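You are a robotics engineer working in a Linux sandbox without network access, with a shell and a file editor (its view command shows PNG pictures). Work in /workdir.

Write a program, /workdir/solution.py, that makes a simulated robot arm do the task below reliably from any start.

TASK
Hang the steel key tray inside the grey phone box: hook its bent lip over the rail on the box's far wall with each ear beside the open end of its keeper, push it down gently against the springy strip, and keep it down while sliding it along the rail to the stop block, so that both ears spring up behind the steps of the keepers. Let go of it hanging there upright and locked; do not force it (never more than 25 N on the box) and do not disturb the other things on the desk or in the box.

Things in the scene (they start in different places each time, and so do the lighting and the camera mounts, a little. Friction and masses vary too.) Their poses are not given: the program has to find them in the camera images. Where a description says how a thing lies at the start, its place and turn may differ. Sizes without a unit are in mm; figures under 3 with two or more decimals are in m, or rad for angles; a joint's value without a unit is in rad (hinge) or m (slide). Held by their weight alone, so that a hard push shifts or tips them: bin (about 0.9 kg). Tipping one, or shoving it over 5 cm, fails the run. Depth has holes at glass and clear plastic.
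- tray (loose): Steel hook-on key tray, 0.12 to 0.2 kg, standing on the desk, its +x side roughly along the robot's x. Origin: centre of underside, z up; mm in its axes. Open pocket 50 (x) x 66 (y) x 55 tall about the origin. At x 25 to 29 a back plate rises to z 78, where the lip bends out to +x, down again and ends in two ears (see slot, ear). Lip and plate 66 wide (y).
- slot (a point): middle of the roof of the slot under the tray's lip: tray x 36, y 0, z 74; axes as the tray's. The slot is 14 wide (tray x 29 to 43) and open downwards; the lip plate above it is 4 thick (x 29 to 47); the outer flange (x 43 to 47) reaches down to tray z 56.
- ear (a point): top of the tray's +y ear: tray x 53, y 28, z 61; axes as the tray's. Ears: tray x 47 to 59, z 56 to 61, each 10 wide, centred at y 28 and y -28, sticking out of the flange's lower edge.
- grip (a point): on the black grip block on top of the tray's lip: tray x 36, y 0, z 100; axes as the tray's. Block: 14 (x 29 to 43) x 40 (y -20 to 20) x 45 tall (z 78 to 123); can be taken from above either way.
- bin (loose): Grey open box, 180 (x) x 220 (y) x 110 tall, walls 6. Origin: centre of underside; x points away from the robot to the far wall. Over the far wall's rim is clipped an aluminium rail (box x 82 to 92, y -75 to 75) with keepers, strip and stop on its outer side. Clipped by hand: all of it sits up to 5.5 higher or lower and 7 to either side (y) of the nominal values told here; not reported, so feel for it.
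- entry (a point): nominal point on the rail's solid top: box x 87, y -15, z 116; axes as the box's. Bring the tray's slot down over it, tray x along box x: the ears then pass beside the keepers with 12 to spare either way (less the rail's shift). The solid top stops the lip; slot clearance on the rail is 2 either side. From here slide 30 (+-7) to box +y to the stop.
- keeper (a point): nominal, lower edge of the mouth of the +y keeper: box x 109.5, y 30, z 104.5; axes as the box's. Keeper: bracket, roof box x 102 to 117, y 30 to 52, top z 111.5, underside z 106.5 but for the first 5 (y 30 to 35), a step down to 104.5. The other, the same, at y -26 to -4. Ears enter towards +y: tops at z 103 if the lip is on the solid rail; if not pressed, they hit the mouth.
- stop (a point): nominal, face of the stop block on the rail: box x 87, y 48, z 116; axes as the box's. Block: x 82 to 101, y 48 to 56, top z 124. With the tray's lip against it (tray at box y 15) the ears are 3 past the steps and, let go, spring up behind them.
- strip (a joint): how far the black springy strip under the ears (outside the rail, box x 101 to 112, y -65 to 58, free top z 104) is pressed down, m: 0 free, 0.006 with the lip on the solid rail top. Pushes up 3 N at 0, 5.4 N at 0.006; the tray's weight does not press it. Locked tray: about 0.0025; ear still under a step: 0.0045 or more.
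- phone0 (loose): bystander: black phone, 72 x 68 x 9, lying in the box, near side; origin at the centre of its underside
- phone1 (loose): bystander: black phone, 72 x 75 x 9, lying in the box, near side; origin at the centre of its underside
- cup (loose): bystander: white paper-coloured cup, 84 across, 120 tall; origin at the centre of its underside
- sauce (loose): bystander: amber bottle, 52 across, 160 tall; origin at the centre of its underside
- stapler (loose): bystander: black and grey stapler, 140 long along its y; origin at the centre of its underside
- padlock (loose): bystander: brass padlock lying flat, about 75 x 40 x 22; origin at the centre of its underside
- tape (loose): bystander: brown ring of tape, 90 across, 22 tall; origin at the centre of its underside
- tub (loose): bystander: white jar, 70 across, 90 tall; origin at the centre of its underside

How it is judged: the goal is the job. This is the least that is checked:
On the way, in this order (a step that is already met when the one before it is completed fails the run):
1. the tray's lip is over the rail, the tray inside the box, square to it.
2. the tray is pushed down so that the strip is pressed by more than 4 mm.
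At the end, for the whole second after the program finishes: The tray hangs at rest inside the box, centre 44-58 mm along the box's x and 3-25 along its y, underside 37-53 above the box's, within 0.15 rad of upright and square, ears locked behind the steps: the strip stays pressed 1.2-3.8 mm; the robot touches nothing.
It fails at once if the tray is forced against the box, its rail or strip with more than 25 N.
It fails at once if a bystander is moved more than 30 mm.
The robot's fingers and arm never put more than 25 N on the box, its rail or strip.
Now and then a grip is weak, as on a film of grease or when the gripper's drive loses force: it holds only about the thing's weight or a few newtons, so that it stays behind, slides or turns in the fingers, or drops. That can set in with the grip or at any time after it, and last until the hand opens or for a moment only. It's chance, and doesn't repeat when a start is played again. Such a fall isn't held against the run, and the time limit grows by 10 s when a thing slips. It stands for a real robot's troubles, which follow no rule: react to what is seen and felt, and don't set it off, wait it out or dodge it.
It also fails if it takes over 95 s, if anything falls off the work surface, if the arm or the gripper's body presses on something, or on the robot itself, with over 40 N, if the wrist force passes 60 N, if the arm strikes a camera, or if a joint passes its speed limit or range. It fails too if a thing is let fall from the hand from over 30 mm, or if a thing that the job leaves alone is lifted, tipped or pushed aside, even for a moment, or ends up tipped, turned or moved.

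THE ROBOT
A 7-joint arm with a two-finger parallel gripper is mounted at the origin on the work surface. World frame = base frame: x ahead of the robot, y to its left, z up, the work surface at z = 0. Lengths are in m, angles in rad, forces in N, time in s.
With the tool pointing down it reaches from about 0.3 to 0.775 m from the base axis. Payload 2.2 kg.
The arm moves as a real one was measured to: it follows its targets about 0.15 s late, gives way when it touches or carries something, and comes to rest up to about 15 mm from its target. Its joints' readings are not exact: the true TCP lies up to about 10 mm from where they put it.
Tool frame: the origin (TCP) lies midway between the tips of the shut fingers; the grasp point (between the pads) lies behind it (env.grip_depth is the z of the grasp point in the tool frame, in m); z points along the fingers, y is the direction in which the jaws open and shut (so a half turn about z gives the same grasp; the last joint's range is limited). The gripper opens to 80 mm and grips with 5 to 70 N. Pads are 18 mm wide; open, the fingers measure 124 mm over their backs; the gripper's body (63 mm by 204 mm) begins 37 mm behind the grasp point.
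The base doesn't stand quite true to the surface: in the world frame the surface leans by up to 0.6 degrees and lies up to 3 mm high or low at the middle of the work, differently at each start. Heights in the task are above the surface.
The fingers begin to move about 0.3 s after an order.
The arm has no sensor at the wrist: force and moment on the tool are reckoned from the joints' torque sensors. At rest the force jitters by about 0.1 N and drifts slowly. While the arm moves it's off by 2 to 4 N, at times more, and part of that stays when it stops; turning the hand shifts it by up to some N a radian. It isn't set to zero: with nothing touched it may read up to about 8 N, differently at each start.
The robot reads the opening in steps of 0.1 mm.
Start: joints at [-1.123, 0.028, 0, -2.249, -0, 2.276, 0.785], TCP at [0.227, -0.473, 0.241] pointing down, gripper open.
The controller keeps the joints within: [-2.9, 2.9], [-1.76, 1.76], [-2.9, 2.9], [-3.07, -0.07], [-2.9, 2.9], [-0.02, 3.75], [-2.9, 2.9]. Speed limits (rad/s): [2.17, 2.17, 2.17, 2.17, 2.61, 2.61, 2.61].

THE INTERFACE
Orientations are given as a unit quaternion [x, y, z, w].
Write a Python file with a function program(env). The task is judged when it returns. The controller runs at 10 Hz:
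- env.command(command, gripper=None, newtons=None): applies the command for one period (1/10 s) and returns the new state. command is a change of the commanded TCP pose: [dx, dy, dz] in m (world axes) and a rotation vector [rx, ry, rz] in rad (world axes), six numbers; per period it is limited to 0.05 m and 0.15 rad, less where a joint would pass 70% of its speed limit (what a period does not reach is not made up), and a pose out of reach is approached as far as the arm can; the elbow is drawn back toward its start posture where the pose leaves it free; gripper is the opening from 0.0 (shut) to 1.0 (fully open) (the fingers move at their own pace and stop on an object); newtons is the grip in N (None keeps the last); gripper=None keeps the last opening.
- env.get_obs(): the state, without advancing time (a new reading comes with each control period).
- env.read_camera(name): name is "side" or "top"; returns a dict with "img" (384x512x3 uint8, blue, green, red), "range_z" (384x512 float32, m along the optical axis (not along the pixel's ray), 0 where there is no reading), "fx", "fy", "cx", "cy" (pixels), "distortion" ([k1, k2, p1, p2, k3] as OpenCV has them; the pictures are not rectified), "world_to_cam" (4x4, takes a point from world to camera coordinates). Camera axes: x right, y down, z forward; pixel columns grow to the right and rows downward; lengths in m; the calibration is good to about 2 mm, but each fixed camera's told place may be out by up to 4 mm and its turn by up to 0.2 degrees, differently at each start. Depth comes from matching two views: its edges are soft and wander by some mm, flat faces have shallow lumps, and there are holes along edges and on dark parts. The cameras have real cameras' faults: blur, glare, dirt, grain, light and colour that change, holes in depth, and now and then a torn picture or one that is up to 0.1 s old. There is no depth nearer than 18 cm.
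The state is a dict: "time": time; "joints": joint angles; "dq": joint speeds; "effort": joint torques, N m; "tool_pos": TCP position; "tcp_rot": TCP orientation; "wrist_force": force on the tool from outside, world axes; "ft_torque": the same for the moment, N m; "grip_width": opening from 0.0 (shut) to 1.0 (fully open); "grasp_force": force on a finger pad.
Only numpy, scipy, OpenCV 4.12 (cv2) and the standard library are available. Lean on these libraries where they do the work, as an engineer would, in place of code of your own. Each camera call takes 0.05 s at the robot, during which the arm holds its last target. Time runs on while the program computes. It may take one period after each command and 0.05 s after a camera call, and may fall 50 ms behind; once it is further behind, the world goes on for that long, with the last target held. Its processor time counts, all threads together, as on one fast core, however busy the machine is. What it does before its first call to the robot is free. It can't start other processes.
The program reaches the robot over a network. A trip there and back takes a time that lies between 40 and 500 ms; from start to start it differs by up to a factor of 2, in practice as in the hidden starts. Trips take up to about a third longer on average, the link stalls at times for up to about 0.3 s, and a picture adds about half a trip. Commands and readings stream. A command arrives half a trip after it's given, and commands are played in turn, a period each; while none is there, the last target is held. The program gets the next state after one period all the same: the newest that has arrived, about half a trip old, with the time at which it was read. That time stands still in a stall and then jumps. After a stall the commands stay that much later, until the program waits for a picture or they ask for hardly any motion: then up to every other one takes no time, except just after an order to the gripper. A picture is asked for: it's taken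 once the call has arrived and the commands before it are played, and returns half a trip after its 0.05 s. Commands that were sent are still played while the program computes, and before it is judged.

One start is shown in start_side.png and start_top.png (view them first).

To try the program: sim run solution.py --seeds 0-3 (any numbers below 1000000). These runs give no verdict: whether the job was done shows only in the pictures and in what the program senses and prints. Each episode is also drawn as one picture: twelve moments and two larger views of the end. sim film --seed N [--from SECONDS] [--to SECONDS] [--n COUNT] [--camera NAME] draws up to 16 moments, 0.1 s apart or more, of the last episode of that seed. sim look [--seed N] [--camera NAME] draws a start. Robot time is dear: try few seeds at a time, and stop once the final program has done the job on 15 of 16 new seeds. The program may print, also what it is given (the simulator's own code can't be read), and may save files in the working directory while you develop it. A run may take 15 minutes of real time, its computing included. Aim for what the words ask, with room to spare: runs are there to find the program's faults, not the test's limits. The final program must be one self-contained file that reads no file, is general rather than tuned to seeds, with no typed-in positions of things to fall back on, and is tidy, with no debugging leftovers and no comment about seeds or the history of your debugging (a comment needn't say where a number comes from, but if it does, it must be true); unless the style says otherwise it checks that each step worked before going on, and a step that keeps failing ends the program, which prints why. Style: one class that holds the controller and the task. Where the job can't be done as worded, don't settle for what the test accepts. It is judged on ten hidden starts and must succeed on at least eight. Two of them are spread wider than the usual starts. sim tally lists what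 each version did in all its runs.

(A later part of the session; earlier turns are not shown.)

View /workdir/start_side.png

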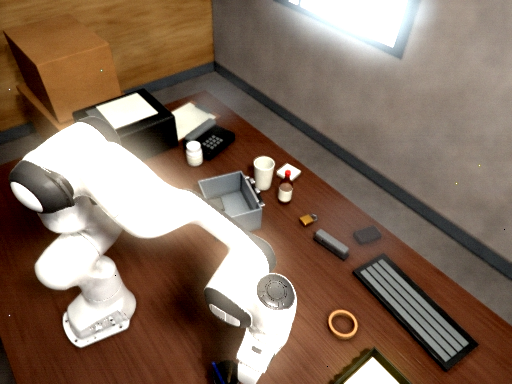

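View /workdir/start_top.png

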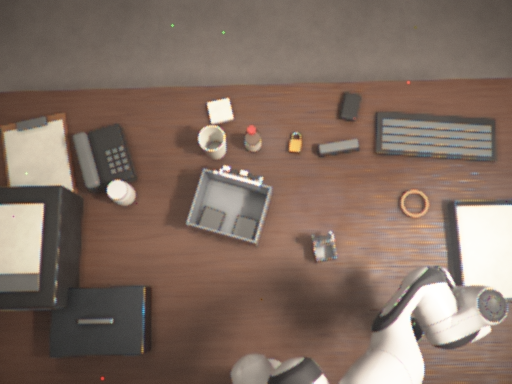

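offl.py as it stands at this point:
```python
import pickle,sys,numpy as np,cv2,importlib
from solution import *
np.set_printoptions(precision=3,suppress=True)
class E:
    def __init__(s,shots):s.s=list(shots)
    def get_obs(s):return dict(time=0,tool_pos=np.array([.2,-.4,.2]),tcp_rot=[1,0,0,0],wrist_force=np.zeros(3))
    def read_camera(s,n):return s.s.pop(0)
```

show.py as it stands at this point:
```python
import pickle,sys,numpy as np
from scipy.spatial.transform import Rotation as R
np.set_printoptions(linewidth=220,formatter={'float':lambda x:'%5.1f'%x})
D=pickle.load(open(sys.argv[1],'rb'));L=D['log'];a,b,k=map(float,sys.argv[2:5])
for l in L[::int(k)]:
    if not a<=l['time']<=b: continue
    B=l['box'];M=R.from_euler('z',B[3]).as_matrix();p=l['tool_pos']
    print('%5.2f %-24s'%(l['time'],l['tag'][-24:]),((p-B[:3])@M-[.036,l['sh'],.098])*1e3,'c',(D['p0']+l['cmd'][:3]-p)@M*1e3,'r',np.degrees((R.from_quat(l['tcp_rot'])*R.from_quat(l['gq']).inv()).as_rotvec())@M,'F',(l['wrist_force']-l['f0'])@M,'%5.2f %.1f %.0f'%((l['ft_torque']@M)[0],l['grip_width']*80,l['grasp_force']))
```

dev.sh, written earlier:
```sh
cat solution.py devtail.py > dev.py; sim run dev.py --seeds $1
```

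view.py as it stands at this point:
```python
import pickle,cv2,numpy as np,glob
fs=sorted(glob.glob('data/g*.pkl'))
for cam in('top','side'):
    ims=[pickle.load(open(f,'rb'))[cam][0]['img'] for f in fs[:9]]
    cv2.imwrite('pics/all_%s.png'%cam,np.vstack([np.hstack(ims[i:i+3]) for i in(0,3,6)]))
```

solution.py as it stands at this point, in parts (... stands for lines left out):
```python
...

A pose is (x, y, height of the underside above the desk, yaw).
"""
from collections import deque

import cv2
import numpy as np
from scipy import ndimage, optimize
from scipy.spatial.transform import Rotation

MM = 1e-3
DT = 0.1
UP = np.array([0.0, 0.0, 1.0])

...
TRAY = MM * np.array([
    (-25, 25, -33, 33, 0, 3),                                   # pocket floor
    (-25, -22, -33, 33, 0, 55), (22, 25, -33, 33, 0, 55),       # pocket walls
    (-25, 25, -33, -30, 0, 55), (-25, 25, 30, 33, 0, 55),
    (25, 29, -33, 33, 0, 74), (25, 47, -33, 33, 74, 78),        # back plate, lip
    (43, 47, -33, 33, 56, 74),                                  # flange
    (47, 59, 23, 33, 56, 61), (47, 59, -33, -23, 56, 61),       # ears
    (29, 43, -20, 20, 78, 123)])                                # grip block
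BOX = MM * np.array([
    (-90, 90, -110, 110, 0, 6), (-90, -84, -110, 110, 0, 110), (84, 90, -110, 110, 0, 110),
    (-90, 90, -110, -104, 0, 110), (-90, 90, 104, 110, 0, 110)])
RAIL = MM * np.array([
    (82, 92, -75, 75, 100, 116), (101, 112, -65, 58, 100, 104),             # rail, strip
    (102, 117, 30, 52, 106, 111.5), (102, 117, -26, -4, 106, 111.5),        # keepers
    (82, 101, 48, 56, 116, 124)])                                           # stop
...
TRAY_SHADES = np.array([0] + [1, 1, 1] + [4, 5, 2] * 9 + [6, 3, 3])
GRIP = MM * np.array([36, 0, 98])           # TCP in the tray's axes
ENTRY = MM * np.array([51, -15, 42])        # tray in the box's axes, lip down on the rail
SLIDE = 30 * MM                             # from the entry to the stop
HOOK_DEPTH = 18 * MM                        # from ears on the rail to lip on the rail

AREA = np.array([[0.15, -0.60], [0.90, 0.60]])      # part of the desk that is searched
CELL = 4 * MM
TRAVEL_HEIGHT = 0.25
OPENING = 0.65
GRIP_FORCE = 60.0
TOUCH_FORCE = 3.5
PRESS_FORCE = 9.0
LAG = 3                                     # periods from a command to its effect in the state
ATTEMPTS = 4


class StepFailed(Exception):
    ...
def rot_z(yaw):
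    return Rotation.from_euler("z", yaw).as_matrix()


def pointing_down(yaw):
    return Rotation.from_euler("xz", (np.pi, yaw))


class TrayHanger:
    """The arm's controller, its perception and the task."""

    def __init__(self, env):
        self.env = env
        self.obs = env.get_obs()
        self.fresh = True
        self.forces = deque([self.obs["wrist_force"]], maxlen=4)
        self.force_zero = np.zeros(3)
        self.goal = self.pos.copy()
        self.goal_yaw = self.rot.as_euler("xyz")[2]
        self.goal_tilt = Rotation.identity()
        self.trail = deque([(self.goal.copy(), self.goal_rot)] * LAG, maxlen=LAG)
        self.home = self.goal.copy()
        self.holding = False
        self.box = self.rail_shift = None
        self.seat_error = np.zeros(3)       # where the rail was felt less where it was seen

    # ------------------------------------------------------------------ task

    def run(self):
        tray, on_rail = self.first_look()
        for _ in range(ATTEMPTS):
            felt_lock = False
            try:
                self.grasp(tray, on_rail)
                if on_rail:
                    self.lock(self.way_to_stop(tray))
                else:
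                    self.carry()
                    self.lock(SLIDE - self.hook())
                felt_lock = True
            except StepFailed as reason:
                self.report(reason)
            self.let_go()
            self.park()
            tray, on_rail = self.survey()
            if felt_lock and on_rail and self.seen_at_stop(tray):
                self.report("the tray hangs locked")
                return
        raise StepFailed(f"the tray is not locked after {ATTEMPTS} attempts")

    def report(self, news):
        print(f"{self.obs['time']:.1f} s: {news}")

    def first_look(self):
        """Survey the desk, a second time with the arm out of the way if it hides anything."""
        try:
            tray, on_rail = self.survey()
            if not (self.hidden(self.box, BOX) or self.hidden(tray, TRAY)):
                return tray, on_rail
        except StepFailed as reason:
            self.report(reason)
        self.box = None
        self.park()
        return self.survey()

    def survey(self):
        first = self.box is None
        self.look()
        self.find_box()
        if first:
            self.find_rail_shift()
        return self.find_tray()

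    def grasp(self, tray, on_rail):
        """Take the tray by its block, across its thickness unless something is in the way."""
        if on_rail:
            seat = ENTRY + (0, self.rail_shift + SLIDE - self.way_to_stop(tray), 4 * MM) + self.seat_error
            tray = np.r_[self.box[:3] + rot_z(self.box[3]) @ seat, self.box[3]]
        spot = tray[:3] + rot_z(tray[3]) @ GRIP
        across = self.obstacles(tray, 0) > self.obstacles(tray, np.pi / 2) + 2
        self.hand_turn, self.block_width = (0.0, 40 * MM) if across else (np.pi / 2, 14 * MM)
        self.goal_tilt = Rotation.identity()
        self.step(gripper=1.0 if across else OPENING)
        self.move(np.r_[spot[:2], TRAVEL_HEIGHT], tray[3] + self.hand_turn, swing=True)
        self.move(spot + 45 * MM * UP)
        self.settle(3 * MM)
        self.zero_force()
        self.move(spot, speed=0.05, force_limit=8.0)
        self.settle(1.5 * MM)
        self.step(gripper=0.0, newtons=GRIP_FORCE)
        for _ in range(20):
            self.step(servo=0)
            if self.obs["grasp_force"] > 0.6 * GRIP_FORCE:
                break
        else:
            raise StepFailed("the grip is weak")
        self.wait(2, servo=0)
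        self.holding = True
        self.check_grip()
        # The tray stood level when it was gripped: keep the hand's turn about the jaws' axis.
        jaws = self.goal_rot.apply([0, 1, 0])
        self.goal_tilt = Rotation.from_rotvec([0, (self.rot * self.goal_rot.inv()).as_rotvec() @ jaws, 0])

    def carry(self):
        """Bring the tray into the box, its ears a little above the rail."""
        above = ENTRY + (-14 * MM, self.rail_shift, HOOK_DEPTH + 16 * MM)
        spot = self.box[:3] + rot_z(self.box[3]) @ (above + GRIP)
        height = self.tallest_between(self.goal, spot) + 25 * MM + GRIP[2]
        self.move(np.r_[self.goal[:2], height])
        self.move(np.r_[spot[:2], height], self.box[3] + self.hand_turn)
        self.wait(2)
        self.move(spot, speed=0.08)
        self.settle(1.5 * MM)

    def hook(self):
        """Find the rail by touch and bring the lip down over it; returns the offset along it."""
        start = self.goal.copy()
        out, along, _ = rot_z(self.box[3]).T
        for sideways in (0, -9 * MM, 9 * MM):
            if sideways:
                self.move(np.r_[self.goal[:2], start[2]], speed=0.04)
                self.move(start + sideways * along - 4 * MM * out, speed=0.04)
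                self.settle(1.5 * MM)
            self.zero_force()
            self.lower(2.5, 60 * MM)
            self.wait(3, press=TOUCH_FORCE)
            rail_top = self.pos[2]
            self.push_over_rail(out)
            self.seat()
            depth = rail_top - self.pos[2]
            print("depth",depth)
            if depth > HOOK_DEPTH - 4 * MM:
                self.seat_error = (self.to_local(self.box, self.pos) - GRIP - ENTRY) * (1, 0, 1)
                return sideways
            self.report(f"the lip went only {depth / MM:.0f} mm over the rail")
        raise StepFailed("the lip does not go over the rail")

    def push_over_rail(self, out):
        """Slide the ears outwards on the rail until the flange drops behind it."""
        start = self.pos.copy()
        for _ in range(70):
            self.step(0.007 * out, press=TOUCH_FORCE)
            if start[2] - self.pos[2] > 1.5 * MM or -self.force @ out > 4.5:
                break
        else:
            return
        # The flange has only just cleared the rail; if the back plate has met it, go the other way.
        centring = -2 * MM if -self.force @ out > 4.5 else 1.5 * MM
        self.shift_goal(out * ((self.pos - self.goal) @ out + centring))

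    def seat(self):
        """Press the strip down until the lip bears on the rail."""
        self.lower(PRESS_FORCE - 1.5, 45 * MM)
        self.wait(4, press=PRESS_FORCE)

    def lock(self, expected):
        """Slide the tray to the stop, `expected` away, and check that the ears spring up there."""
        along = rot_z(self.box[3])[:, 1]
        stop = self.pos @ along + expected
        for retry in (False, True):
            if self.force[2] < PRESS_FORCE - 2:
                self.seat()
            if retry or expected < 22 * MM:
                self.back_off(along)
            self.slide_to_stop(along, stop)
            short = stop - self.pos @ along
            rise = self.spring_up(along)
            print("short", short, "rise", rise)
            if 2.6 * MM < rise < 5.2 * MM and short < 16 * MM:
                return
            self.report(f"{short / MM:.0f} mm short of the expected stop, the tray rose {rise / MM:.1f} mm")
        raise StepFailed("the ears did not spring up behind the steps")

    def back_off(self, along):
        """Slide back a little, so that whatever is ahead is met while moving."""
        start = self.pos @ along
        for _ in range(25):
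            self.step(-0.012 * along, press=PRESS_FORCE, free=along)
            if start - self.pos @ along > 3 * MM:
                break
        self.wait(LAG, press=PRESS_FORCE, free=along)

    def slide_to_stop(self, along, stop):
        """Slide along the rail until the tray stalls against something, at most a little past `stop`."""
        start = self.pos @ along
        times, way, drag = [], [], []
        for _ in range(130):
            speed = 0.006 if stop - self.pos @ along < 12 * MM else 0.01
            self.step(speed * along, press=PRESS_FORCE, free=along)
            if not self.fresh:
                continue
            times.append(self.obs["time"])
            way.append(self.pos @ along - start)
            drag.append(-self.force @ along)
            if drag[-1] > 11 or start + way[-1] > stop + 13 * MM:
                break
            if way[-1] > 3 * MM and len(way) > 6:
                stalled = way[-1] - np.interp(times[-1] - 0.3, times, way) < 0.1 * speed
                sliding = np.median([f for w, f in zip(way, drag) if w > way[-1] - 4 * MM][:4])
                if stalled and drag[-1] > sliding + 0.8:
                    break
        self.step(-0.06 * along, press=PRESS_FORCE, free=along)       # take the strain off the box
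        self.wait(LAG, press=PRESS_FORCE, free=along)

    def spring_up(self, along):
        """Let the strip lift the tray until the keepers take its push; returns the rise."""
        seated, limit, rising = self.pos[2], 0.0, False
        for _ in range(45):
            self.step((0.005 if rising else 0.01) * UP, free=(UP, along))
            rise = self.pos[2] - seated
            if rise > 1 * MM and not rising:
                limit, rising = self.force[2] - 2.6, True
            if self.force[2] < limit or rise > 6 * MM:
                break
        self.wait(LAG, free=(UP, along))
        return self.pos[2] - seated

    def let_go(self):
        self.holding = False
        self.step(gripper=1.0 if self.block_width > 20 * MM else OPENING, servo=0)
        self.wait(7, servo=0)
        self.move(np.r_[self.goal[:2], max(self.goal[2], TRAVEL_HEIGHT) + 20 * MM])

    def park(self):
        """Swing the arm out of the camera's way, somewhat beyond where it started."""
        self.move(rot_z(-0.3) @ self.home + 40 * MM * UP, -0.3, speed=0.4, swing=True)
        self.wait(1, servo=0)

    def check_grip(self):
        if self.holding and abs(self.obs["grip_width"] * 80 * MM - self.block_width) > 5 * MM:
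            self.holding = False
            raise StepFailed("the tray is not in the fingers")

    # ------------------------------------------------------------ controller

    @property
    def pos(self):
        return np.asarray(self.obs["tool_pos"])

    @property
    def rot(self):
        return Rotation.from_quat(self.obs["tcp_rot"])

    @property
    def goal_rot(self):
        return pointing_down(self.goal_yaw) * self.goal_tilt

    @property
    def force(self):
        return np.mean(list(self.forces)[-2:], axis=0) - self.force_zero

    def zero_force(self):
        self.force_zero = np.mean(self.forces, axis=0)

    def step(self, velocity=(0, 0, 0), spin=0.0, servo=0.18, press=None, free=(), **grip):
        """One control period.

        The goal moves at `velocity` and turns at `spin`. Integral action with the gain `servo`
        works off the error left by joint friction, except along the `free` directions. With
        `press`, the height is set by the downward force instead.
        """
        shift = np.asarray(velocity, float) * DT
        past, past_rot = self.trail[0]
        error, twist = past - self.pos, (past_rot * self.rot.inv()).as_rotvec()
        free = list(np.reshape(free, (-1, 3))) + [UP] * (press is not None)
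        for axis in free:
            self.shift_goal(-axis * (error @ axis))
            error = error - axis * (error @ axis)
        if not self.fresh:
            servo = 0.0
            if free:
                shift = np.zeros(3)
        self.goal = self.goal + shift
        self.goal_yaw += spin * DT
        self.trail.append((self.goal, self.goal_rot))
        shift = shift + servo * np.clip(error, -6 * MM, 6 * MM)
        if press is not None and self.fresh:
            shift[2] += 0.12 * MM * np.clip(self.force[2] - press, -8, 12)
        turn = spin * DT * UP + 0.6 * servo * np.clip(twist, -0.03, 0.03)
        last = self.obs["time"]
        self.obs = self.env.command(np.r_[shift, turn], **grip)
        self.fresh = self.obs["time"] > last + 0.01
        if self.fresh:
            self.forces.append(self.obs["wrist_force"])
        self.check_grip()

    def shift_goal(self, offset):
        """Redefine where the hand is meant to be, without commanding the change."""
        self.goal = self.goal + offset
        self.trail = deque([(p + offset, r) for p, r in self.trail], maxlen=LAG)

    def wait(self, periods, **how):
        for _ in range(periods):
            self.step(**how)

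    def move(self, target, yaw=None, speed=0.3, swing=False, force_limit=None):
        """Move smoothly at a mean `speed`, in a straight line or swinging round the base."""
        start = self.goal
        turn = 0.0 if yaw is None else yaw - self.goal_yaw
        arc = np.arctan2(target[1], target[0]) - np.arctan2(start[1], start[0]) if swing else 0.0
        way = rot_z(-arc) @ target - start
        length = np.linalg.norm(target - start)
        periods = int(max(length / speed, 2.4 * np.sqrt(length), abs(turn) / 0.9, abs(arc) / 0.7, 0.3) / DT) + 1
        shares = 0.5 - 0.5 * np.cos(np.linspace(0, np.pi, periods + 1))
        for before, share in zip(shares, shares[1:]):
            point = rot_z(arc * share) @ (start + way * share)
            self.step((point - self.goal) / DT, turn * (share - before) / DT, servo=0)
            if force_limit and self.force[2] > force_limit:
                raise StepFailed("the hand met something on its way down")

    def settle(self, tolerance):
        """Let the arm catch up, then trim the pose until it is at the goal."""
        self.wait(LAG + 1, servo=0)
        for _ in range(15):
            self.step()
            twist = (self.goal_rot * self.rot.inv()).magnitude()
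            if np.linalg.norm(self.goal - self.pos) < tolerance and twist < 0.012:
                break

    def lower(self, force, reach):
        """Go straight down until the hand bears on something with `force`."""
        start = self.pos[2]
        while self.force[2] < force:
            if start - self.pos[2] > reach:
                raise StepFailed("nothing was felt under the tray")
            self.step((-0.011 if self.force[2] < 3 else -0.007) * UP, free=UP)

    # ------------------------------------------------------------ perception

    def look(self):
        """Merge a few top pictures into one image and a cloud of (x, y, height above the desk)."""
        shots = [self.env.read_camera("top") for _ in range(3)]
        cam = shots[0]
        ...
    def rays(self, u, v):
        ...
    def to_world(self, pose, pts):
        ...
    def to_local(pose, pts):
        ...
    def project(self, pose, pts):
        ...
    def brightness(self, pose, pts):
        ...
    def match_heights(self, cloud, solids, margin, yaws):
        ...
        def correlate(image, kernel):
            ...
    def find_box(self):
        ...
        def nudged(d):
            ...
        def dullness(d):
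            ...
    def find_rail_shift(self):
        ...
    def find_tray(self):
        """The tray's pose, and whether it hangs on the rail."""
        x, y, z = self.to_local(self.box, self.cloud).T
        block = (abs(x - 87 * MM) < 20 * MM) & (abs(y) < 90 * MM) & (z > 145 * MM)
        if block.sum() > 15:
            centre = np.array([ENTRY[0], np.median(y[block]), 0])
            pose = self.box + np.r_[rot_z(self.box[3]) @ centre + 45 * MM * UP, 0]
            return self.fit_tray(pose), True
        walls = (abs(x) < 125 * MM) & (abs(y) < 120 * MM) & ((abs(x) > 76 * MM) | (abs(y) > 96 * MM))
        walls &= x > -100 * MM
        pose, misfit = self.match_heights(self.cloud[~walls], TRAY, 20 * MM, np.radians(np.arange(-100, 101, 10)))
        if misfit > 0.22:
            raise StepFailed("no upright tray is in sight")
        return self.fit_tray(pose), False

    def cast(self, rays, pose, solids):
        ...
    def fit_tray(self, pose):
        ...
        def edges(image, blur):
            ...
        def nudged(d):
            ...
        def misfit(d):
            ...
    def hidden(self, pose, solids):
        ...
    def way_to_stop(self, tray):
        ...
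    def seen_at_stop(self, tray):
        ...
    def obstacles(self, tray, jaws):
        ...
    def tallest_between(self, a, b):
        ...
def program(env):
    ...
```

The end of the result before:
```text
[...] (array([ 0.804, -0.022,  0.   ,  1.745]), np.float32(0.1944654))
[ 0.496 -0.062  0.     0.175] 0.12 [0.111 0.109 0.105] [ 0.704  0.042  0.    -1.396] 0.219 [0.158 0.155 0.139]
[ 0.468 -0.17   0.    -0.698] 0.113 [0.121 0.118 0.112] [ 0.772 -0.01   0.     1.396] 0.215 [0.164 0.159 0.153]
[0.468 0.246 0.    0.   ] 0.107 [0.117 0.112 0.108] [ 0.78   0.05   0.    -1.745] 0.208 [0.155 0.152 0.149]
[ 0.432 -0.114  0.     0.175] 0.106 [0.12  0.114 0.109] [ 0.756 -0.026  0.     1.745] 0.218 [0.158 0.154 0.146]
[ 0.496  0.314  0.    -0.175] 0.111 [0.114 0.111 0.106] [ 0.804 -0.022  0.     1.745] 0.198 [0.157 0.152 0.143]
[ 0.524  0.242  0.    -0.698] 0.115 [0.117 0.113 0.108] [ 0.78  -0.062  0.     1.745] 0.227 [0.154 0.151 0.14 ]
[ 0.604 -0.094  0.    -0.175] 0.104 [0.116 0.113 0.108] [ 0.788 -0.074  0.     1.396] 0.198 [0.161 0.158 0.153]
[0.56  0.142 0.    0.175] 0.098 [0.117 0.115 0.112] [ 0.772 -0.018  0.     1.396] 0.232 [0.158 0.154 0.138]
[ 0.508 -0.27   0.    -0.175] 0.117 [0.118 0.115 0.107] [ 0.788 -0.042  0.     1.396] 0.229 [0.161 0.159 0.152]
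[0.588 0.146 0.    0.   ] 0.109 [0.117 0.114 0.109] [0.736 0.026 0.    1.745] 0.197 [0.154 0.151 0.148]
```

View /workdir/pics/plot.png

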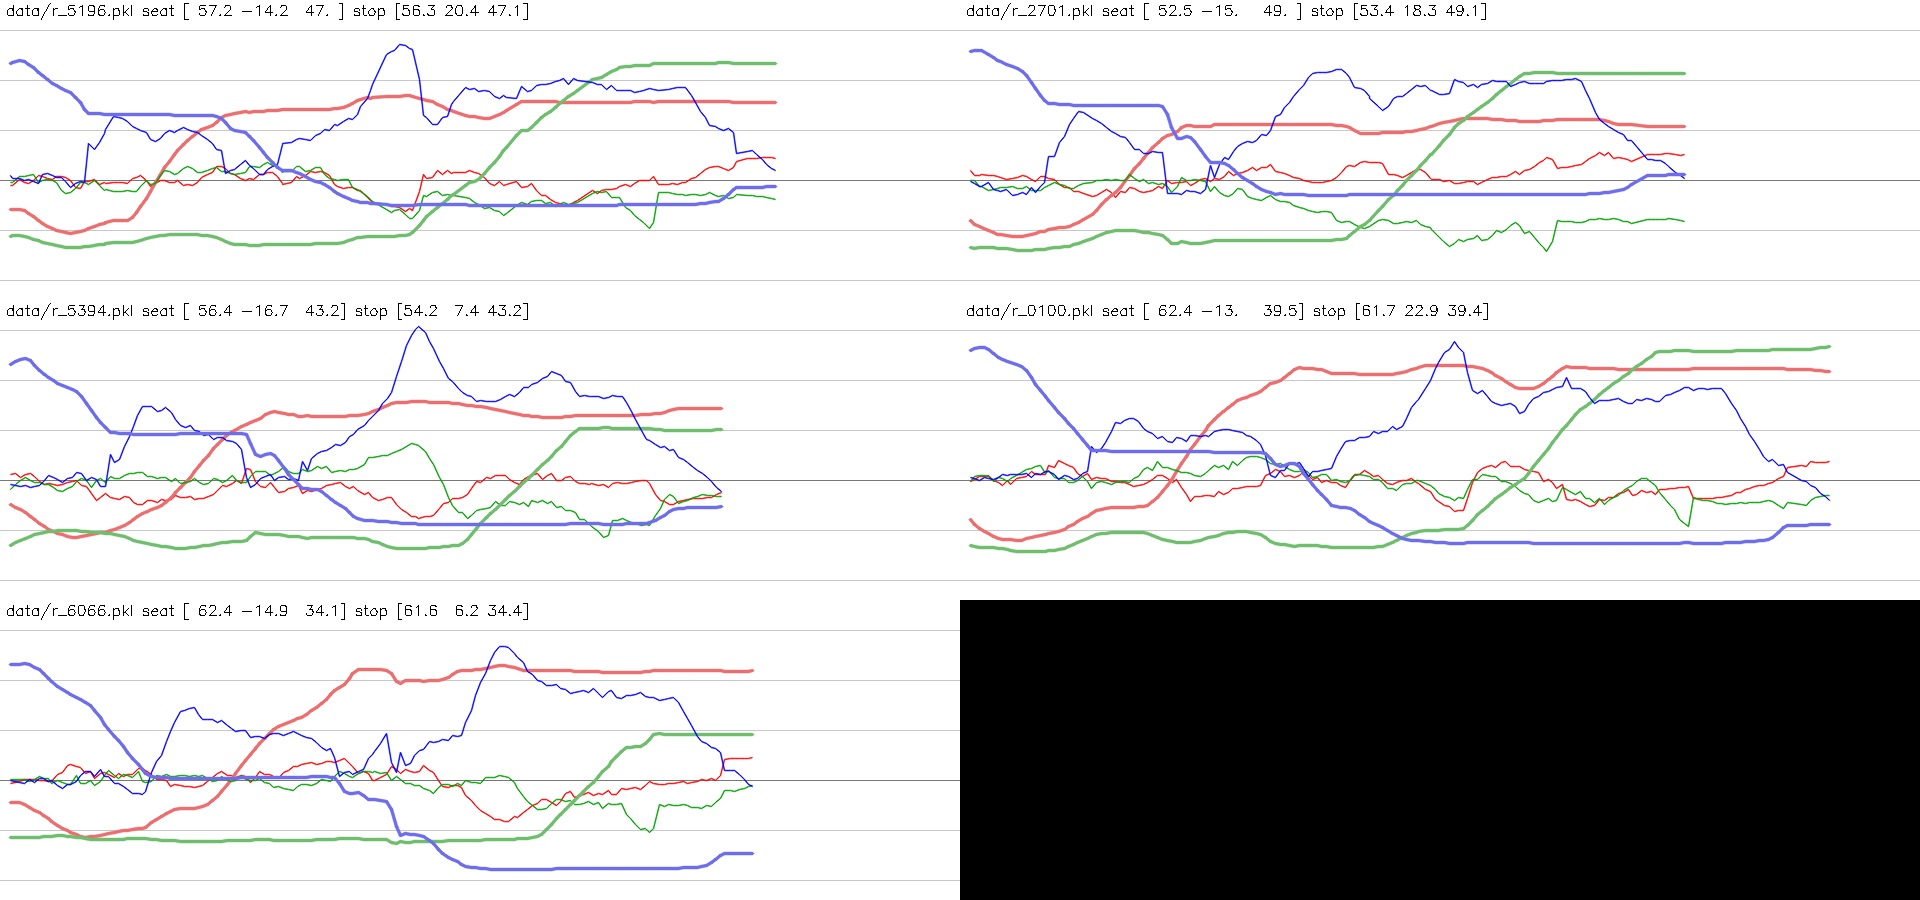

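```bash
cd /workdir; cat > ed.py <<'E'
s=open('solution.py').read()
def rep(a,b,new):
    global s
    i=s.index(a);j=s.index(b,i);s=s[:i]+new+s[j:]
def sub(a,b):
    global s
    assert s.count(a)==1,(s.count(a),a)
    s=s.replace(a,b)
def save():open('solution.py','w').write(s)
E
python3 - <<'E'
from ed import *
sub("TRAVEL_HEIGHT = 0.25\n","TRAVEL_HEIGHT = 0.25\nREACH_ERROR = 7.5 * MM                      # the TCP reads this much too far out (measured by touch)\n")
sub("class TrayHanger:",'''def tcp_for(pose, point):
    """The TCP reading that puts the hand at `point` of the thing at `pose`."""
    spot = pose[:3] + rot_z(pose[3]) @ point
    return spot + REACH_ERROR * np.r_[spot[:2] / np.linalg.norm(spot[:2]), 0]


class TrayHanger:''')
sub("""                    self.carry()
                    self.lock(SLIDE - self.hook())
""","""                    self.hang(tray)
""")
rep("    def grasp(","    def lock(",'''    def grasp(self, tray, on_rail):
        """Take the tray by its block, across its thickness unless something is in the way."""
        spot, yaw = tcp_for(tray, GRIP), tray[3]
        if on_rail:
            seat = ENTRY + (0, self.rail_shift + SLIDE - self.way_to_stop(tray), 4 * MM) + self.seat_error
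            spot, yaw = tcp_for(self.box, seat + GRIP), self.box[3]
        wide = self.obstacles(tray, 0) > self.obstacles(tray, np.pi / 2) + 2
        self.hand_turn, self.block_width = (0.0, 40 * MM) if wide else (np.pi / 2, 14 * MM)
        self.opening = 1.0 if wide else 0.65
        self.goal_tilt = Rotation.identity()
        self.step(servo=0, gripper=self.opening)
        self.move(np.r_[spot[:2], TRAVEL_HEIGHT], yaw + self.hand_turn, swing=True)
        self.move(spot + 45 * MM * UP)
        self.settle(3 * MM)
        self.zero_force()
        self.move(spot, speed=0.05, guard=8.0)
        self.settle(1.5 * MM, guard=8.0)
        self.step(gripper=0.0, newtons=GRIP_FORCE)
        for _ in range(20):
            self.step(servo=0)
            if self.obs["grasp_force"] > 0.6 * GRIP_FORCE:
                break
        else:
            raise StepFailed("the grip is weak")
        self.wait(2, servo=0)
        self.holding = True
        self.check_grip()
        self.shift_goal(self.pos - self.goal)
        # The tray stood level when it was gripped: keep the hand's turn about the jaws' axis.
        jaws = self.goal_rot.apply([0, 1, 0])
        self.goal_tilt = Rotation.from_rotvec([0, (self.rot * self.goal_rot.inv()).as_rotvec() @ jaws, 0])

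    def hang(self, tray):
        """Hook the gripped tray on the rail and lock it; put it back if it will not hook."""
        origin = self.goal
        above = ENTRY + (-12 * MM, self.rail_shift, HOOK_DEPTH + 18 * MM)
        start = tcp_for(self.box, above + GRIP)
        self.carry(start, self.box[3])
        out, along, _ = rot_z(self.box[3]).T
        for offset in (None, 10 * MM * (out + along), 10 * MM * (along - out)):
            if offset is not None:
                self.lift(start[2])
                self.move(start + offset, speed=0.04)
            self.settle(2 * MM)
            if self.hook(out, along):
                self.seat_error = (self.pos - tcp_for(self.box, ENTRY + GRIP)) @ rot_z(self.box[3]) * (1, 0, 1)
                return self.lock(min(SLIDE + (start - self.pos) @ along, SLIDE))
        self.lift(start[2])
        self.move(start, speed=0.04)
        self.carry(origin + 12 * MM * UP, tray[3])
        self.settle(2 * MM)
        self.zero_force()
        self.touch_down(40 * MM)
        raise StepFailed("the lip does not go over the rail")

    def carry(self, spot, yaw):
        """Take the tray up, over everything on the way and down to `spot`."""
        height = self.tallest_between(self.goal, spot) + 25 * MM + GRIP[2]
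        self.move(np.r_[self.goal[:2], height])
        self.move(np.r_[spot[:2], height], yaw + self.hand_turn)
        self.wait(2, servo=0)
        self.move(spot, speed=0.08)

    def hook(self, out, along):
        """Find the rail by touch and bring the lip down over it; returns whether that worked."""
        self.zero_force()
        if not self.touch_down(55 * MM):
            self.report("the rail was not felt")
            return False
        rail_top = self.pos[2]
        if self.slide_until_drop(out, 40 * MM):
            self.shift_goal(1.5 * MM * out)     # from only just behind the rail to the slot's middle
        self.seat()
        if rail_top - self.pos[2] < HOOK_DEPTH - 4 * MM:
            self.report("the ears are on the keepers")
            self.wait(5, press=TOUCH_FORCE)
            if self.slide_until_drop(-along, 20 * MM):
                self.shift_goal(-5 * MM * along)
                self.seat()
        print("depth", rail_top - self.pos[2])
        return rail_top - self.pos[2] > HOOK_DEPTH - 4 * MM

    def slide_until_drop(self, direction, reach):
        """Slide the tray lightly on what it rests on; returns whether it dropped off an edge."""
        start = self.pos
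        for _ in range(int(reach / (0.007 * DT))):
            self.step(0.007 * direction, press=TOUCH_FORCE)
            dropped = start[2] - self.pos[2] > 1.5 * MM
            if dropped or -self.force @ direction > 4.5:
                break
        self.shift_goal(direction * ((self.pos - self.goal) @ direction - (0 if dropped else 2 * MM)))
        return dropped

    def seat(self):
        """Press down until the tray bears on something solid."""
        for _ in range(70):
            self.step(press=PRESS_FORCE)
            if self.force[2] > PRESS_FORCE - 1.2:
                return self.wait(LAG, press=PRESS_FORCE)
        raise StepFailed("the tray gives way under the hand")

''')
sub("if 2.6 * MM < rise < 5.2 * MM and short < 16 * MM:","if 2.4 * MM < rise < 5.2 * MM and short < 16 * MM:")
rep("    def let_go(","    def park(",'''    def let_go(self):
        """Take any load off the fingers, open them and back away upwards."""
        for _ in range(10):
            if not self.holding or self.force[2] < TOUCH_FORCE + 1:
                break
            self.step(0.012 * UP, free=UP)
        self.holding = False
        self.step(servo=0, gripper=self.opening)
        self.wait(7, servo=0)
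        self.move(np.r_[self.goal[:2], max(self.goal[2], TRAVEL_HEIGHT) + 20 * MM])

''')
sub("press=None, free=(), **grip):","press=None, free=(), guard=None, **grip):")
sub("""`press`, the height is set by the downward force instead.
""","""`press`, the height is set by the downward force instead. An upward force above `guard`
        fails the step.
""")
sub("""            self.forces.append(self.obs["wrist_force"])
""","""            self.forces.append(self.obs["wrist_force"])
        if guard and self.force[2] > guard:
            self.wait(2, velocity=0.08 * UP, servo=0)
            raise StepFailed("the hand met something on its way down")
""")
sub("swing=False, force_limit=None","swing=False, guard=None")
sub("""servo=0)
            if force_limit and self.force[2] > force_limit:
                raise StepFailed("the hand met something on its way down")
""","servo=0, guard=guard)\n")
sub("def settle(self, tolerance):","def settle(self, tolerance, guard=None):")
sub("""        self.wait(LAG + 1, servo=0)
        for _ in range(15):
            self.step()
""","""        self.wait(LAG + 1, servo=0, guard=guard)
        for _ in range(15):
            self.step(guard=guard)
""")
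rep("    def lower(","    # ------------------------------------------------------------ perception",'''    def touch_down(self, reach):
        """Go straight down until the tray rests lightly on something; returns whether it does."""
        start = self.pos[2]
        for _ in range(100):
            self.step(-0.011 * UP, free=UP)
            if self.force[2] > 2.7:
                self.wait(LAG, press=TOUCH_FORCE)
                return True
            if start - self.pos[2] > reach:
                break
        return False

    def lift(self, height):
        """Go straight up, out of any contact, until the hand is at about `height`."""
        for _ in range(40):
            self.step(0.025 * UP, free=UP)
            if self.pos[2] > height - 6 * MM:
                return self.wait(LAG, free=UP)
            if self.force[2] < -8:
                break
        raise StepFailed("the tray is caught")

''')
sub("OPENING = 0.65\n","")
sub("        self.holding = False\n        self.box","        self.holding = False\n        self.hand_turn = self.block_width = self.opening = None\n        self.box")
rep("        pose, misfit = self.match_heights(self.cloud[~walls]","        return self.fit_tray(pose), False",'''        pts = self.cloud[~walls]
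        tall = pts[:, 2] > 142 * MM
        if tall.any():
            pts = pts[spatial.KDTree(pts[tall, :2]).query(pts[:, :2], distance_upper_bound=30 * MM)[0] > 30 * MM]
        pose, misfit = self.match_heights(pts, TRAY, 20 * MM, np.radians(np.arange(-100, 101, 10)))
        print("misfit", misfit)
        if misfit > 0.19:
            raise StepFailed("no upright tray is in sight")
''')
sub("import ndimage, optimize","import ndimage, optimize, spatial")
save()
E
cat > t2.py <<'E'
from offl import *
import glob
for f in sorted(glob.glob('data/g*.pkl')):
    g=TrayHanger(E(pickle.load(open(f,'rb'))['top']));p,_=g.survey()
    print(g.hidden(g.box,BOX),g.obstacles(p,0),g.obstacles(p,np.pi/2))
    g.cloud=g.cloud[np.linalg.norm(g.cloud[:,:2]-p[:2],axis=1)>.08]
    try:print(g.find_tray())
    except StepFailed as e:pass
E
python3 t2.py | paste - - -; sh dev.sh 1-1; sh dev.sh 6-11
```

```text
misfit 0.120132565	False 0 0	misfit 0.2670501
misfit 0.11286765	False 0 0	misfit 0.2523169
misfit 0.10698837	True 0 0	misfit 0.2801088
misfit 0.10563177	False 0 0	misfit 0.2670474
misfit 0.110881865	False 0 0	misfit 0.25605208
misfit 0.11470038	False 0 0	misfit 0.25848323
misfit 0.1041463	False 0 0	misfit 0.27012038
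misfit 0.09793502	False 0 0	misfit 0.28632534
misfit 0.117349446	False 0 0	misfit 0.27803993
misfit 0.10869342	False 0 0	misfit 0.26607198
seed 1: ran (37.52 s, 1.15 s of it while the program computed)
  peaks (forces smoothed over 0.04 s; joint_speed as a share of its limit): {'wrist_N': 10.1, 'joint_speed': 0.5}
  printed:
    misfit 0.110881865
    depth 0.01796799797754975
    short 0.004216854122005398 rise 0.0030766292607943835
    seen -0.0007680289027155729 0.0006410191131586539 0.023283605229261317
    34.9 s: the tray hangs locked
    data/r_5338.pkl box [ 0.404 -0.125  0.     0.268] shift -0.0005 moved [-0.   0.1  0.   0. ]
seed 1 drawn, picture: /workdir/pics/film_19_1.png
1 run
seed 6: ran (38.17 s, 1.43 s of it while the program computed)
  peaks (forces smoothed over 0.04 s; joint_speed as a share of its limit): {'wrist_N': 12.5, 'joint_speed': 0.3}
  printed:
    misfit 0.1041463
    depth 0.01810850890092719
    short -0.0011293103032646301 rise 0.003938317947075887
    seen 0.0013842552725390686 0.0009156193794390352 0.004399716822157729
    35.5 s: the tray hangs locked
    data/r_8424.pkl box [ 0.432  0.247  0.    -0.078] shift -0.002 moved [-0.3  0.5  0.   0.4]
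seed 7: ran (66.36 s, 2.88 s of it while the program computed)
  peaks (forces smoothed over 0.04 s; joint_speed as a share of its limit): {'wrist_N': 2.22, 'joint_speed': 0.32}
  printed:
    misfit 0.09793502
    11.0 s: the tray is not in the fingers
    misfit 0.104129314
    27.0 s: the grip is weak
    misfit 0.09271169
    43.2 s: the grip is weak
    misfit 0.09227395
    59.4 s: the grip is weak
    misfit 0.10701263
    Stopped: the tray is not locked after 4 attempts
    data/r_6256.pkl box [ 0.481 -0.076  0.    -0.163] shift -0.006500000000000001 moved [ 0.1 -0.   0.  -0. ]
seed 8: ran (42.17 s, 1.27 s of it while the program computed)
  peaks (forces smoothed over 0.04 s; joint_speed as a share of its limit): {'wrist_N': 10.37, 'joint_speed': 0.37}
  printed:
    misfit 0.117349446
    depth 0.017750702454101236
    short -0.0005083707499163315 rise 0.004226686305611321
    seen 0.0014564546637591408 -0.003125159940848634 -0.03464767619950551
    39.5 s: the tray hangs locked
    data/r_6439.pkl box [0.486 0.261 0.    0.171] shift 0.004 moved [ 0.5  0.8  0.  -0.3]
seed 9: ran (37.65 s, 1.17 s of it while the program computed)
  peaks (forces smoothed over 0.04 s; joint_speed as a share of its limit): {'wrist_N': 11.62, 'joint_speed': 0.28}
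  printed:
    misfit 0.10869342
    depth 0.018398274958945193
    short -0.001010984106559254 rise 0.0037842769028102463
    seen 0.0001742466450293939 0.0019697690533761955 0.025984596144297295
    35.3 s: the tray hangs locked
    data/r_3361.pkl box [ 0.538 -0.133  0.     0.167] shift 0.007 moved [ 0.1  0.   0.  -0.1]
seed 10: ran (39.56 s, 1.22 s of it while the program computed)
  peaks (forces smoothed over 0.04 s; joint_speed as a share of its limit): {'wrist_N': 9.84, 'joint_speed': 0.53}
  printed:
    misfit 0.11178005
    depth 0.017810988941075523
    short 0.002284348007916881 rise 0.003583292146553091
    seen 0.001941806480778574 0.0008934266600014989 -0.005412480710703466
    37.2 s: the tray hangs locked
    data/r_2344.pkl box [ 0.498  0.203  0.    -0.215] shift -0.004 moved [0.2 0.2 0.  0.1]
seed 11: ran (39.74 s, 1.21 s of it while the program computed)
  peaks (forces smoothed over 0.04 s; joint_speed as a share of its limit): {'wrist_N': 13.78, 'joint_speed': 0.3}
  printed:
    misfit 0.109461665
    depth 0.01812067863090805
    short -0.000543284685259493 rise 0.0038860076750596717
    seen 0.0012511235522359374 -0.0010344399413556027 0.019628748692111286
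    37.0 s: the tray hangs locked
    data/r_8901.pkl box [ 0.453  0.246  0.    -0.28 ] shift -0.003 moved [-0.6  1.7  0.   0.8]
seed 6 drawn, picture: /workdir/pics/film_25_6.png
seed 7 drawn, picture: /workdir/pics/film_25_7.png
seed 8 drawn, picture: /workdir/pics/film_25_8.png
seed 9 drawn, picture: /workdir/pics/film_25_9.png
seed 10 drawn, picture: /workdir/pics/film_25_10.png
seed 11 drawn, picture: /workdir/pics/film_25_11.png
6 run
```

```bash
cd /workdir; python3 show.py data/r_6256.pkl 6 12 2;python3 show.py data/r_6256.pkl 22 28 2; sim film --seed 7 --from 8 --to 11.5 --n 6 --camera side
```

View /workdir/pics/film_25_7.png

```text
 6.17 grasp/settle             [ 45.5 248.3  40.8] c [  2.5   0.2   5.7] r [ -0.2   1.0  -0.6] F [ -4.1  -4.6   0.7] -0.50 52.0 0
 6.37 grasp/settle             [ 46.5 247.6  41.3] c [  2.1   1.1   6.7] r [ -0.6   0.7  -0.5] F [ -4.9  -4.4   1.1] -0.46 52.0 0
 6.58 grasp/settle             [ 47.4 247.6  43.2] c [  1.3   1.4   5.9] r [ -0.7   0.4  -0.5] F [ -4.4  -4.8   1.7] -0.48 52.0 0
 6.76 grasp/settle             [ 47.9 247.9  44.6] c [  0.7   1.5   5.0] r [ -0.6   0.2  -0.4] F [ -3.6  -4.6   1.6] -0.46 52.0 0
 6.97 grasp/move               [ 48.2 248.4  45.5] c [  0.2   1.1   3.1] r [ -0.5   0.2  -0.3] F [  0.1  -0.3  -0.2] -0.52 52.0 0
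 7.17 grasp/move               [ 48.4 248.8  45.6] c [  0.1   0.7  -5.2] r [ -0.4   0.1  -0.2] F [  0.1  -0.3  -0.2] -0.51 52.0 0
 7.37 grasp/move               [ 48.1 248.3  44.5] c [  0.3   1.2 -17.3] r [ -0.5   0.2  -0.2] F [  0.0   0.1   0.3] -0.46 52.0 0
 7.57 grasp/move               [ 46.1 247.5  35.6] c [  2.3   2.0 -21.6] r [ -0.5   0.2  -0.2] F [ -0.4  -0.8   0.1] -0.56 52.0 0
 7.77 grasp/move               [ 45.8 247.4  20.1] c [  2.7   2.1 -14.3] r [ -0.5   0.2  -0.2] F [ -0.6  -0.2  -1.0] -0.51 52.0 0
 7.97 grasp/settle/wait        [ 45.9 247.4   8.2] c [  2.6   2.0  -3.5] r [ -0.4   0.2  -0.2] F [ -1.1  -0.3  -1.3] -0.54 52.0 0
 8.18 grasp/settle/wait        [ 46.1 247.6   4.5] c [  2.4   1.9   0.2] r [ -0.4   0.1  -0.2] F [ -0.6  -1.0  -2.2] -0.66 52.0 0
 8.37 grasp/settle             [ 46.2 247.8   4.3] c [  2.4   1.9  -0.5] r [ -0.4   0.1  -0.2] F [ -0.2  -1.3  -2.2] -0.69 52.0 0
 8.57 grasp/settle             [ 46.2 247.8   4.2] c [  2.8   2.2  -1.8] r [ -0.4   0.1  -0.2] F [ -0.3  -1.6  -2.0] -0.72 52.0 0
 8.77 grasp/settle             [ 46.3 247.9   4.0] c [  3.0   2.3  -3.2] r [ -0.3   0.1  -0.1] F [ -0.2  -1.8  -2.1] -0.73 52.0 0
 8.97 grasp/settle             [ 46.4 248.1   2.8] c [  3.3   2.3  -3.4] r [ -0.2   0.1  -0.1] F [ -0.1  -1.0  -2.4] -0.67 52.0 0
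 9.17 grasp/settle             [ 46.5 248.2   1.1] c [  3.4   2.4  -2.4] r [ -0.2   0.1  -0.1] F [ -0.5  -0.4  -2.6] -0.60 52.0 0
 9.37 grasp                    [ 46.6 248.4  -0.1] c [  3.4   2.3  -1.5] r [ -0.1   0.0  -0.0] F [ -0.9  -1.0  -2.7] -0.67 52.0 0
 9.57 grasp                    [ 46.7 248.4  -0.5] c [  3.3   2.2  -1.1] r [ -0.0   0.0  -0.0] F [ -1.2  -0.6  -2.3] -0.62 52.0 0
 9.77 grasp                    [ 46.7 248.5  -0.6] c [  3.3   2.2  -1.0] r [ -0.0   0.0  -0.0] F [ -1.2  -0.7  -2.1] -0.63 40.4 0
 9.95 grasp                    [ 46.7 248.5  -0.6] c [  3.3   2.2  -0.9] r [ -0.0   0.0  -0.0] F [ -1.2  -0.7  -2.0] -0.63 22.4 0
10.18 grasp/wait               [ 46.9 248.5  -0.8] c [  3.2   2.1  -0.8] r [ -0.0  -0.0  -0.0] F [ -1.5  -0.8  -1.0] -0.65 13.6 59
10.38 hang/carry/move          [ 47.0 248.6  -0.8] c [  3.1   2.0   2.9] r [  0.0  -0.0  -0.0] F [ -1.5  -0.7  -1.9] -0.65 13.9 4
10.57 hang/carry/move          [ 46.9 248.6  -0.8] c [  3.1   2.0  30.3] r [  0.0  -0.0  -0.0] F [ -1.5  -0.6  -1.9] -0.63 13.9 4
10.78 hang/carry/move          [ 51.8 250.8   8.0] c [ -1.7  -0.1  65.8] r [  0.4  -0.9  -0.0] F [ -1.2  -1.4  -3.0] -0.70 13.9 4
10.97 hang/carry/move          [ 58.0 253.0  47.2] c [ -8.0  -2.4  70.9] r [  0.9  -2.1  -0.1] F [ -0.3   0.6  -3.3] -0.53 5.2 0
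11.17 let_go/wait              [ 57.2 252.5  98.1] c [ -7.1  -1.9  20.0] r [  0.8  -2.3  -0.1] F [ -0.4  -1.1  -1.1] -0.68 0.4 0
11.35 let_go/wait              [ 53.5 251.2 123.7] c [ -3.4  -0.6  -5.6] r [  0.7  -2.2  -0.1] F [  0.6  -1.9  -0.1] -0.78 0.4 0
11.37 let_go/wait              [ 53.3 251.2 123.8] c [ -3.3  -0.5  -5.7] r [  0.7  -2.2  -0.1] F [  0.7  -1.9  -0.5] -0.79 0.4 0
11.77 let_go/wait              [ 51.8 250.1 116.7] c [ -1.7   0.5   1.4] r [  0.4  -1.6  -0.1] F [  1.8  -2.5  -1.5] -0.83 31.7 0
11.93 let_go/move              [ 51.7 250.2 116.7] c [ -1.7   0.5  14.7] r [  0.4  -1.6  -0.1] F [  1.6  -2.4  -1.8] -0.84 47.4 0
22.18 grasp/move               [ 83.6 301.6  45.2] c [-36.7 -66.2   0.2] r [ -0.2   0.3   0.0] F [  0.1  -0.1  -0.9] -0.60 52.0 0
22.39 grasp/move               [ 82.0 299.8  44.2] c [-35.1 -64.4 -10.0] r [ -0.2   0.2   0.0] F [  0.4  -0.3   0.4] -0.58 52.0 0
22.59 grasp/move               [ 79.2 298.6  38.6] c [-32.3 -63.3 -18.4] r [ -0.2   0.2   0.0] F [ -0.4   0.3   0.7] -0.51 52.0 0
22.79 grasp/move               [ 76.9 297.4  27.4] c [-30.0 -62.0 -18.3] r [ -0.2   0.2   0.0] F [  0.1  -0.4   0.6] -0.60 52.0 0
23.00 grasp/move               [ 76.8 297.3  12.3] c [-29.8 -61.9  -7.6] r [ -0.2   0.2   0.0] F [ -0.7  -0.8   1.0] -0.60 52.0 0
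23.19 grasp/settle/wait        [ 76.9 297.3   4.5] c [-30.0 -62.0   0.2] r [ -0.1   0.1   0.0] F [ -0.6  -0.2   0.2] -0.56 52.0 0
23.40 grasp/settle/wait        [ 77.1 297.5   3.8] c [-30.2 -62.2   0.9] r [ -0.1   0.1   0.0] F [ -0.4  -0.4  -0.1] -0.60 52.0 0
23.59 grasp/settle             [ 77.1 297.6   3.8] c [-32.0 -64.7  -0.4] r [ -0.1   0.1   0.0] F [ -0.6  -0.4  -0.3] -0.60 52.0 0
23.78 grasp/settle             [ 77.3 296.9   3.6] c [-34.0 -66.5  -1.6] r [ -0.1   0.1   0.0] F [  0.1  -0.2  -0.2] -0.59 52.0 0
23.99 grasp/settle             [ 76.6 294.6   1.4] c [-35.1 -66.7  -0.6] r [ -0.1   0.2   0.0] F [ -0.8  -0.4  -1.3] -0.64 52.0 0
24.18 grasp/settle             [ 75.6 292.7  -1.2] c [-35.9 -67.3   1.8] r [ -0.1   0.2   0.0] F [ -0.4  -0.0  -0.8] -0.58 52.0 0
24.38 grasp/settle             [ 75.0 290.9  -3.4] c [-37.0 -67.9   4.7] r [ -0.1   0.1   0.0] F [ -1.0  -0.1  -1.1] -0.60 52.0 0
24.59 grasp/settle             [ 74.3 288.9  -4.7] c [-38.1 -68.4   7.3] r [ -0.0   0.1   0.0] F [ -1.1  -0.6  -1.2] -0.67 52.0 0
24.79 grasp/settle             [ 72.8 286.8  -3.3] c [-38.4 -68.9   7.6] r [  0.0   0.1   0.0] F [ -0.5  -0.8  -0.1] -0.62 52.0 0
24.99 grasp                    [ 71.0 284.4  -1.4] c [-38.3 -68.9   6.7] r [ -0.0   0.0   0.0] F [  0.5  -0.9   1.0] -0.59 52.0 0
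25.18 grasp                    [ 69.3 282.0  -0.1] c [-36.6 -66.5   5.4] r [ -0.0   0.0   0.0] F [  0.2  -0.6   0.6] -0.57 52.0 0
25.40 grasp                    [ 67.7 280.3   0.7] c [-35.0 -64.8   4.6] r [ -0.0   0.0   0.0] F [ -0.1  -0.5   1.9] -0.53 48.7 0
25.60 grasp                    [ 67.3 280.2   0.7] c [-34.6 -64.7   4.6] r [ -0.0   0.0   0.0] F [ -0.3  -0.6   2.3] -0.54 29.8 0
25.79 grasp                    [ 67.4 280.1   0.7] c [-34.7 -64.6   4.6] r [  0.0   0.0   0.0] F [ -0.2  -0.7   2.2] -0.56 10.7 0
25.97 grasp                    [ 67.5 280.0   0.7] c [-34.8 -64.5   4.6] r [  0.0   0.0   0.0] F [ -0.1  -0.6   2.1] -0.54 0.5 0
26.17 grasp                    [ 67.5 280.1   0.7] c [-34.8 -64.6   4.6] r [  0.0   0.0   0.0] F [ -0.2  -0.6   2.0] -0.55 0.4 0
26.40 grasp                    [ 67.5 280.1   0.7] c [-34.8 -64.6   4.6] r [  0.0   0.0   0.0] F [ -0.2  -0.6   2.0] -0.54 0.4 0
26.59 grasp                    [ 67.5 280.1   0.6] c [-34.8 -64.6   4.7] r [  0.0   0.0   0.0] F [ -0.2  -0.6   2.1] -0.55 0.4 0
26.80 grasp                    [ 67.5 280.1   0.6] c [-34.8 -64.6   4.7] r [  0.0   0.0   0.0] F [ -0.1  -0.6   2.0] -0.55 0.4 0
26.98 grasp                    [ 67.5 280.1   0.6] c [-34.8 -64.6   4.7] r [  0.0   0.0   0.0] F [ -0.2  -0.6   2.0] -0.55 0.4 0
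27.18 let_go/wait              [ 67.5 280.1   0.6] c [-34.8 -64.6   4.7] r [  0.0   0.0   0.0] F [ -0.1  -0.6   2.0] -0.54 0.4 0
27.38 let_go/wait              [ 67.5 280.1   0.6] c [-34.8 -64.6   4.7] r [  0.0   0.0   0.0] F [ -0.1  -0.6   2.0] -0.54 0.4 0
27.60 let_go/wait              [ 67.5 280.1   0.6] c [-34.8 -64.6   4.7] r [  0.0   0.0   0.0] F [ -0.1  -0.5   2.0] -0.53 12.9 0
27.79 let_go/wait              [ 67.5 280.1   0.6] c [-34.8 -64.6   4.7] r [  0.0   0.0   0.0] F [ -0.0  -0.8   2.0] -0.57 31.7 0
27.98 let_go/move              [ 67.5 280.0   0.6] c [-34.8 -64.6  21.1] r [  0.0   0.0   0.0] F [ -0.0  -0.8   2.1] -0.58 49.4 0
picture: /workdir/pics/part_0_7.png
```

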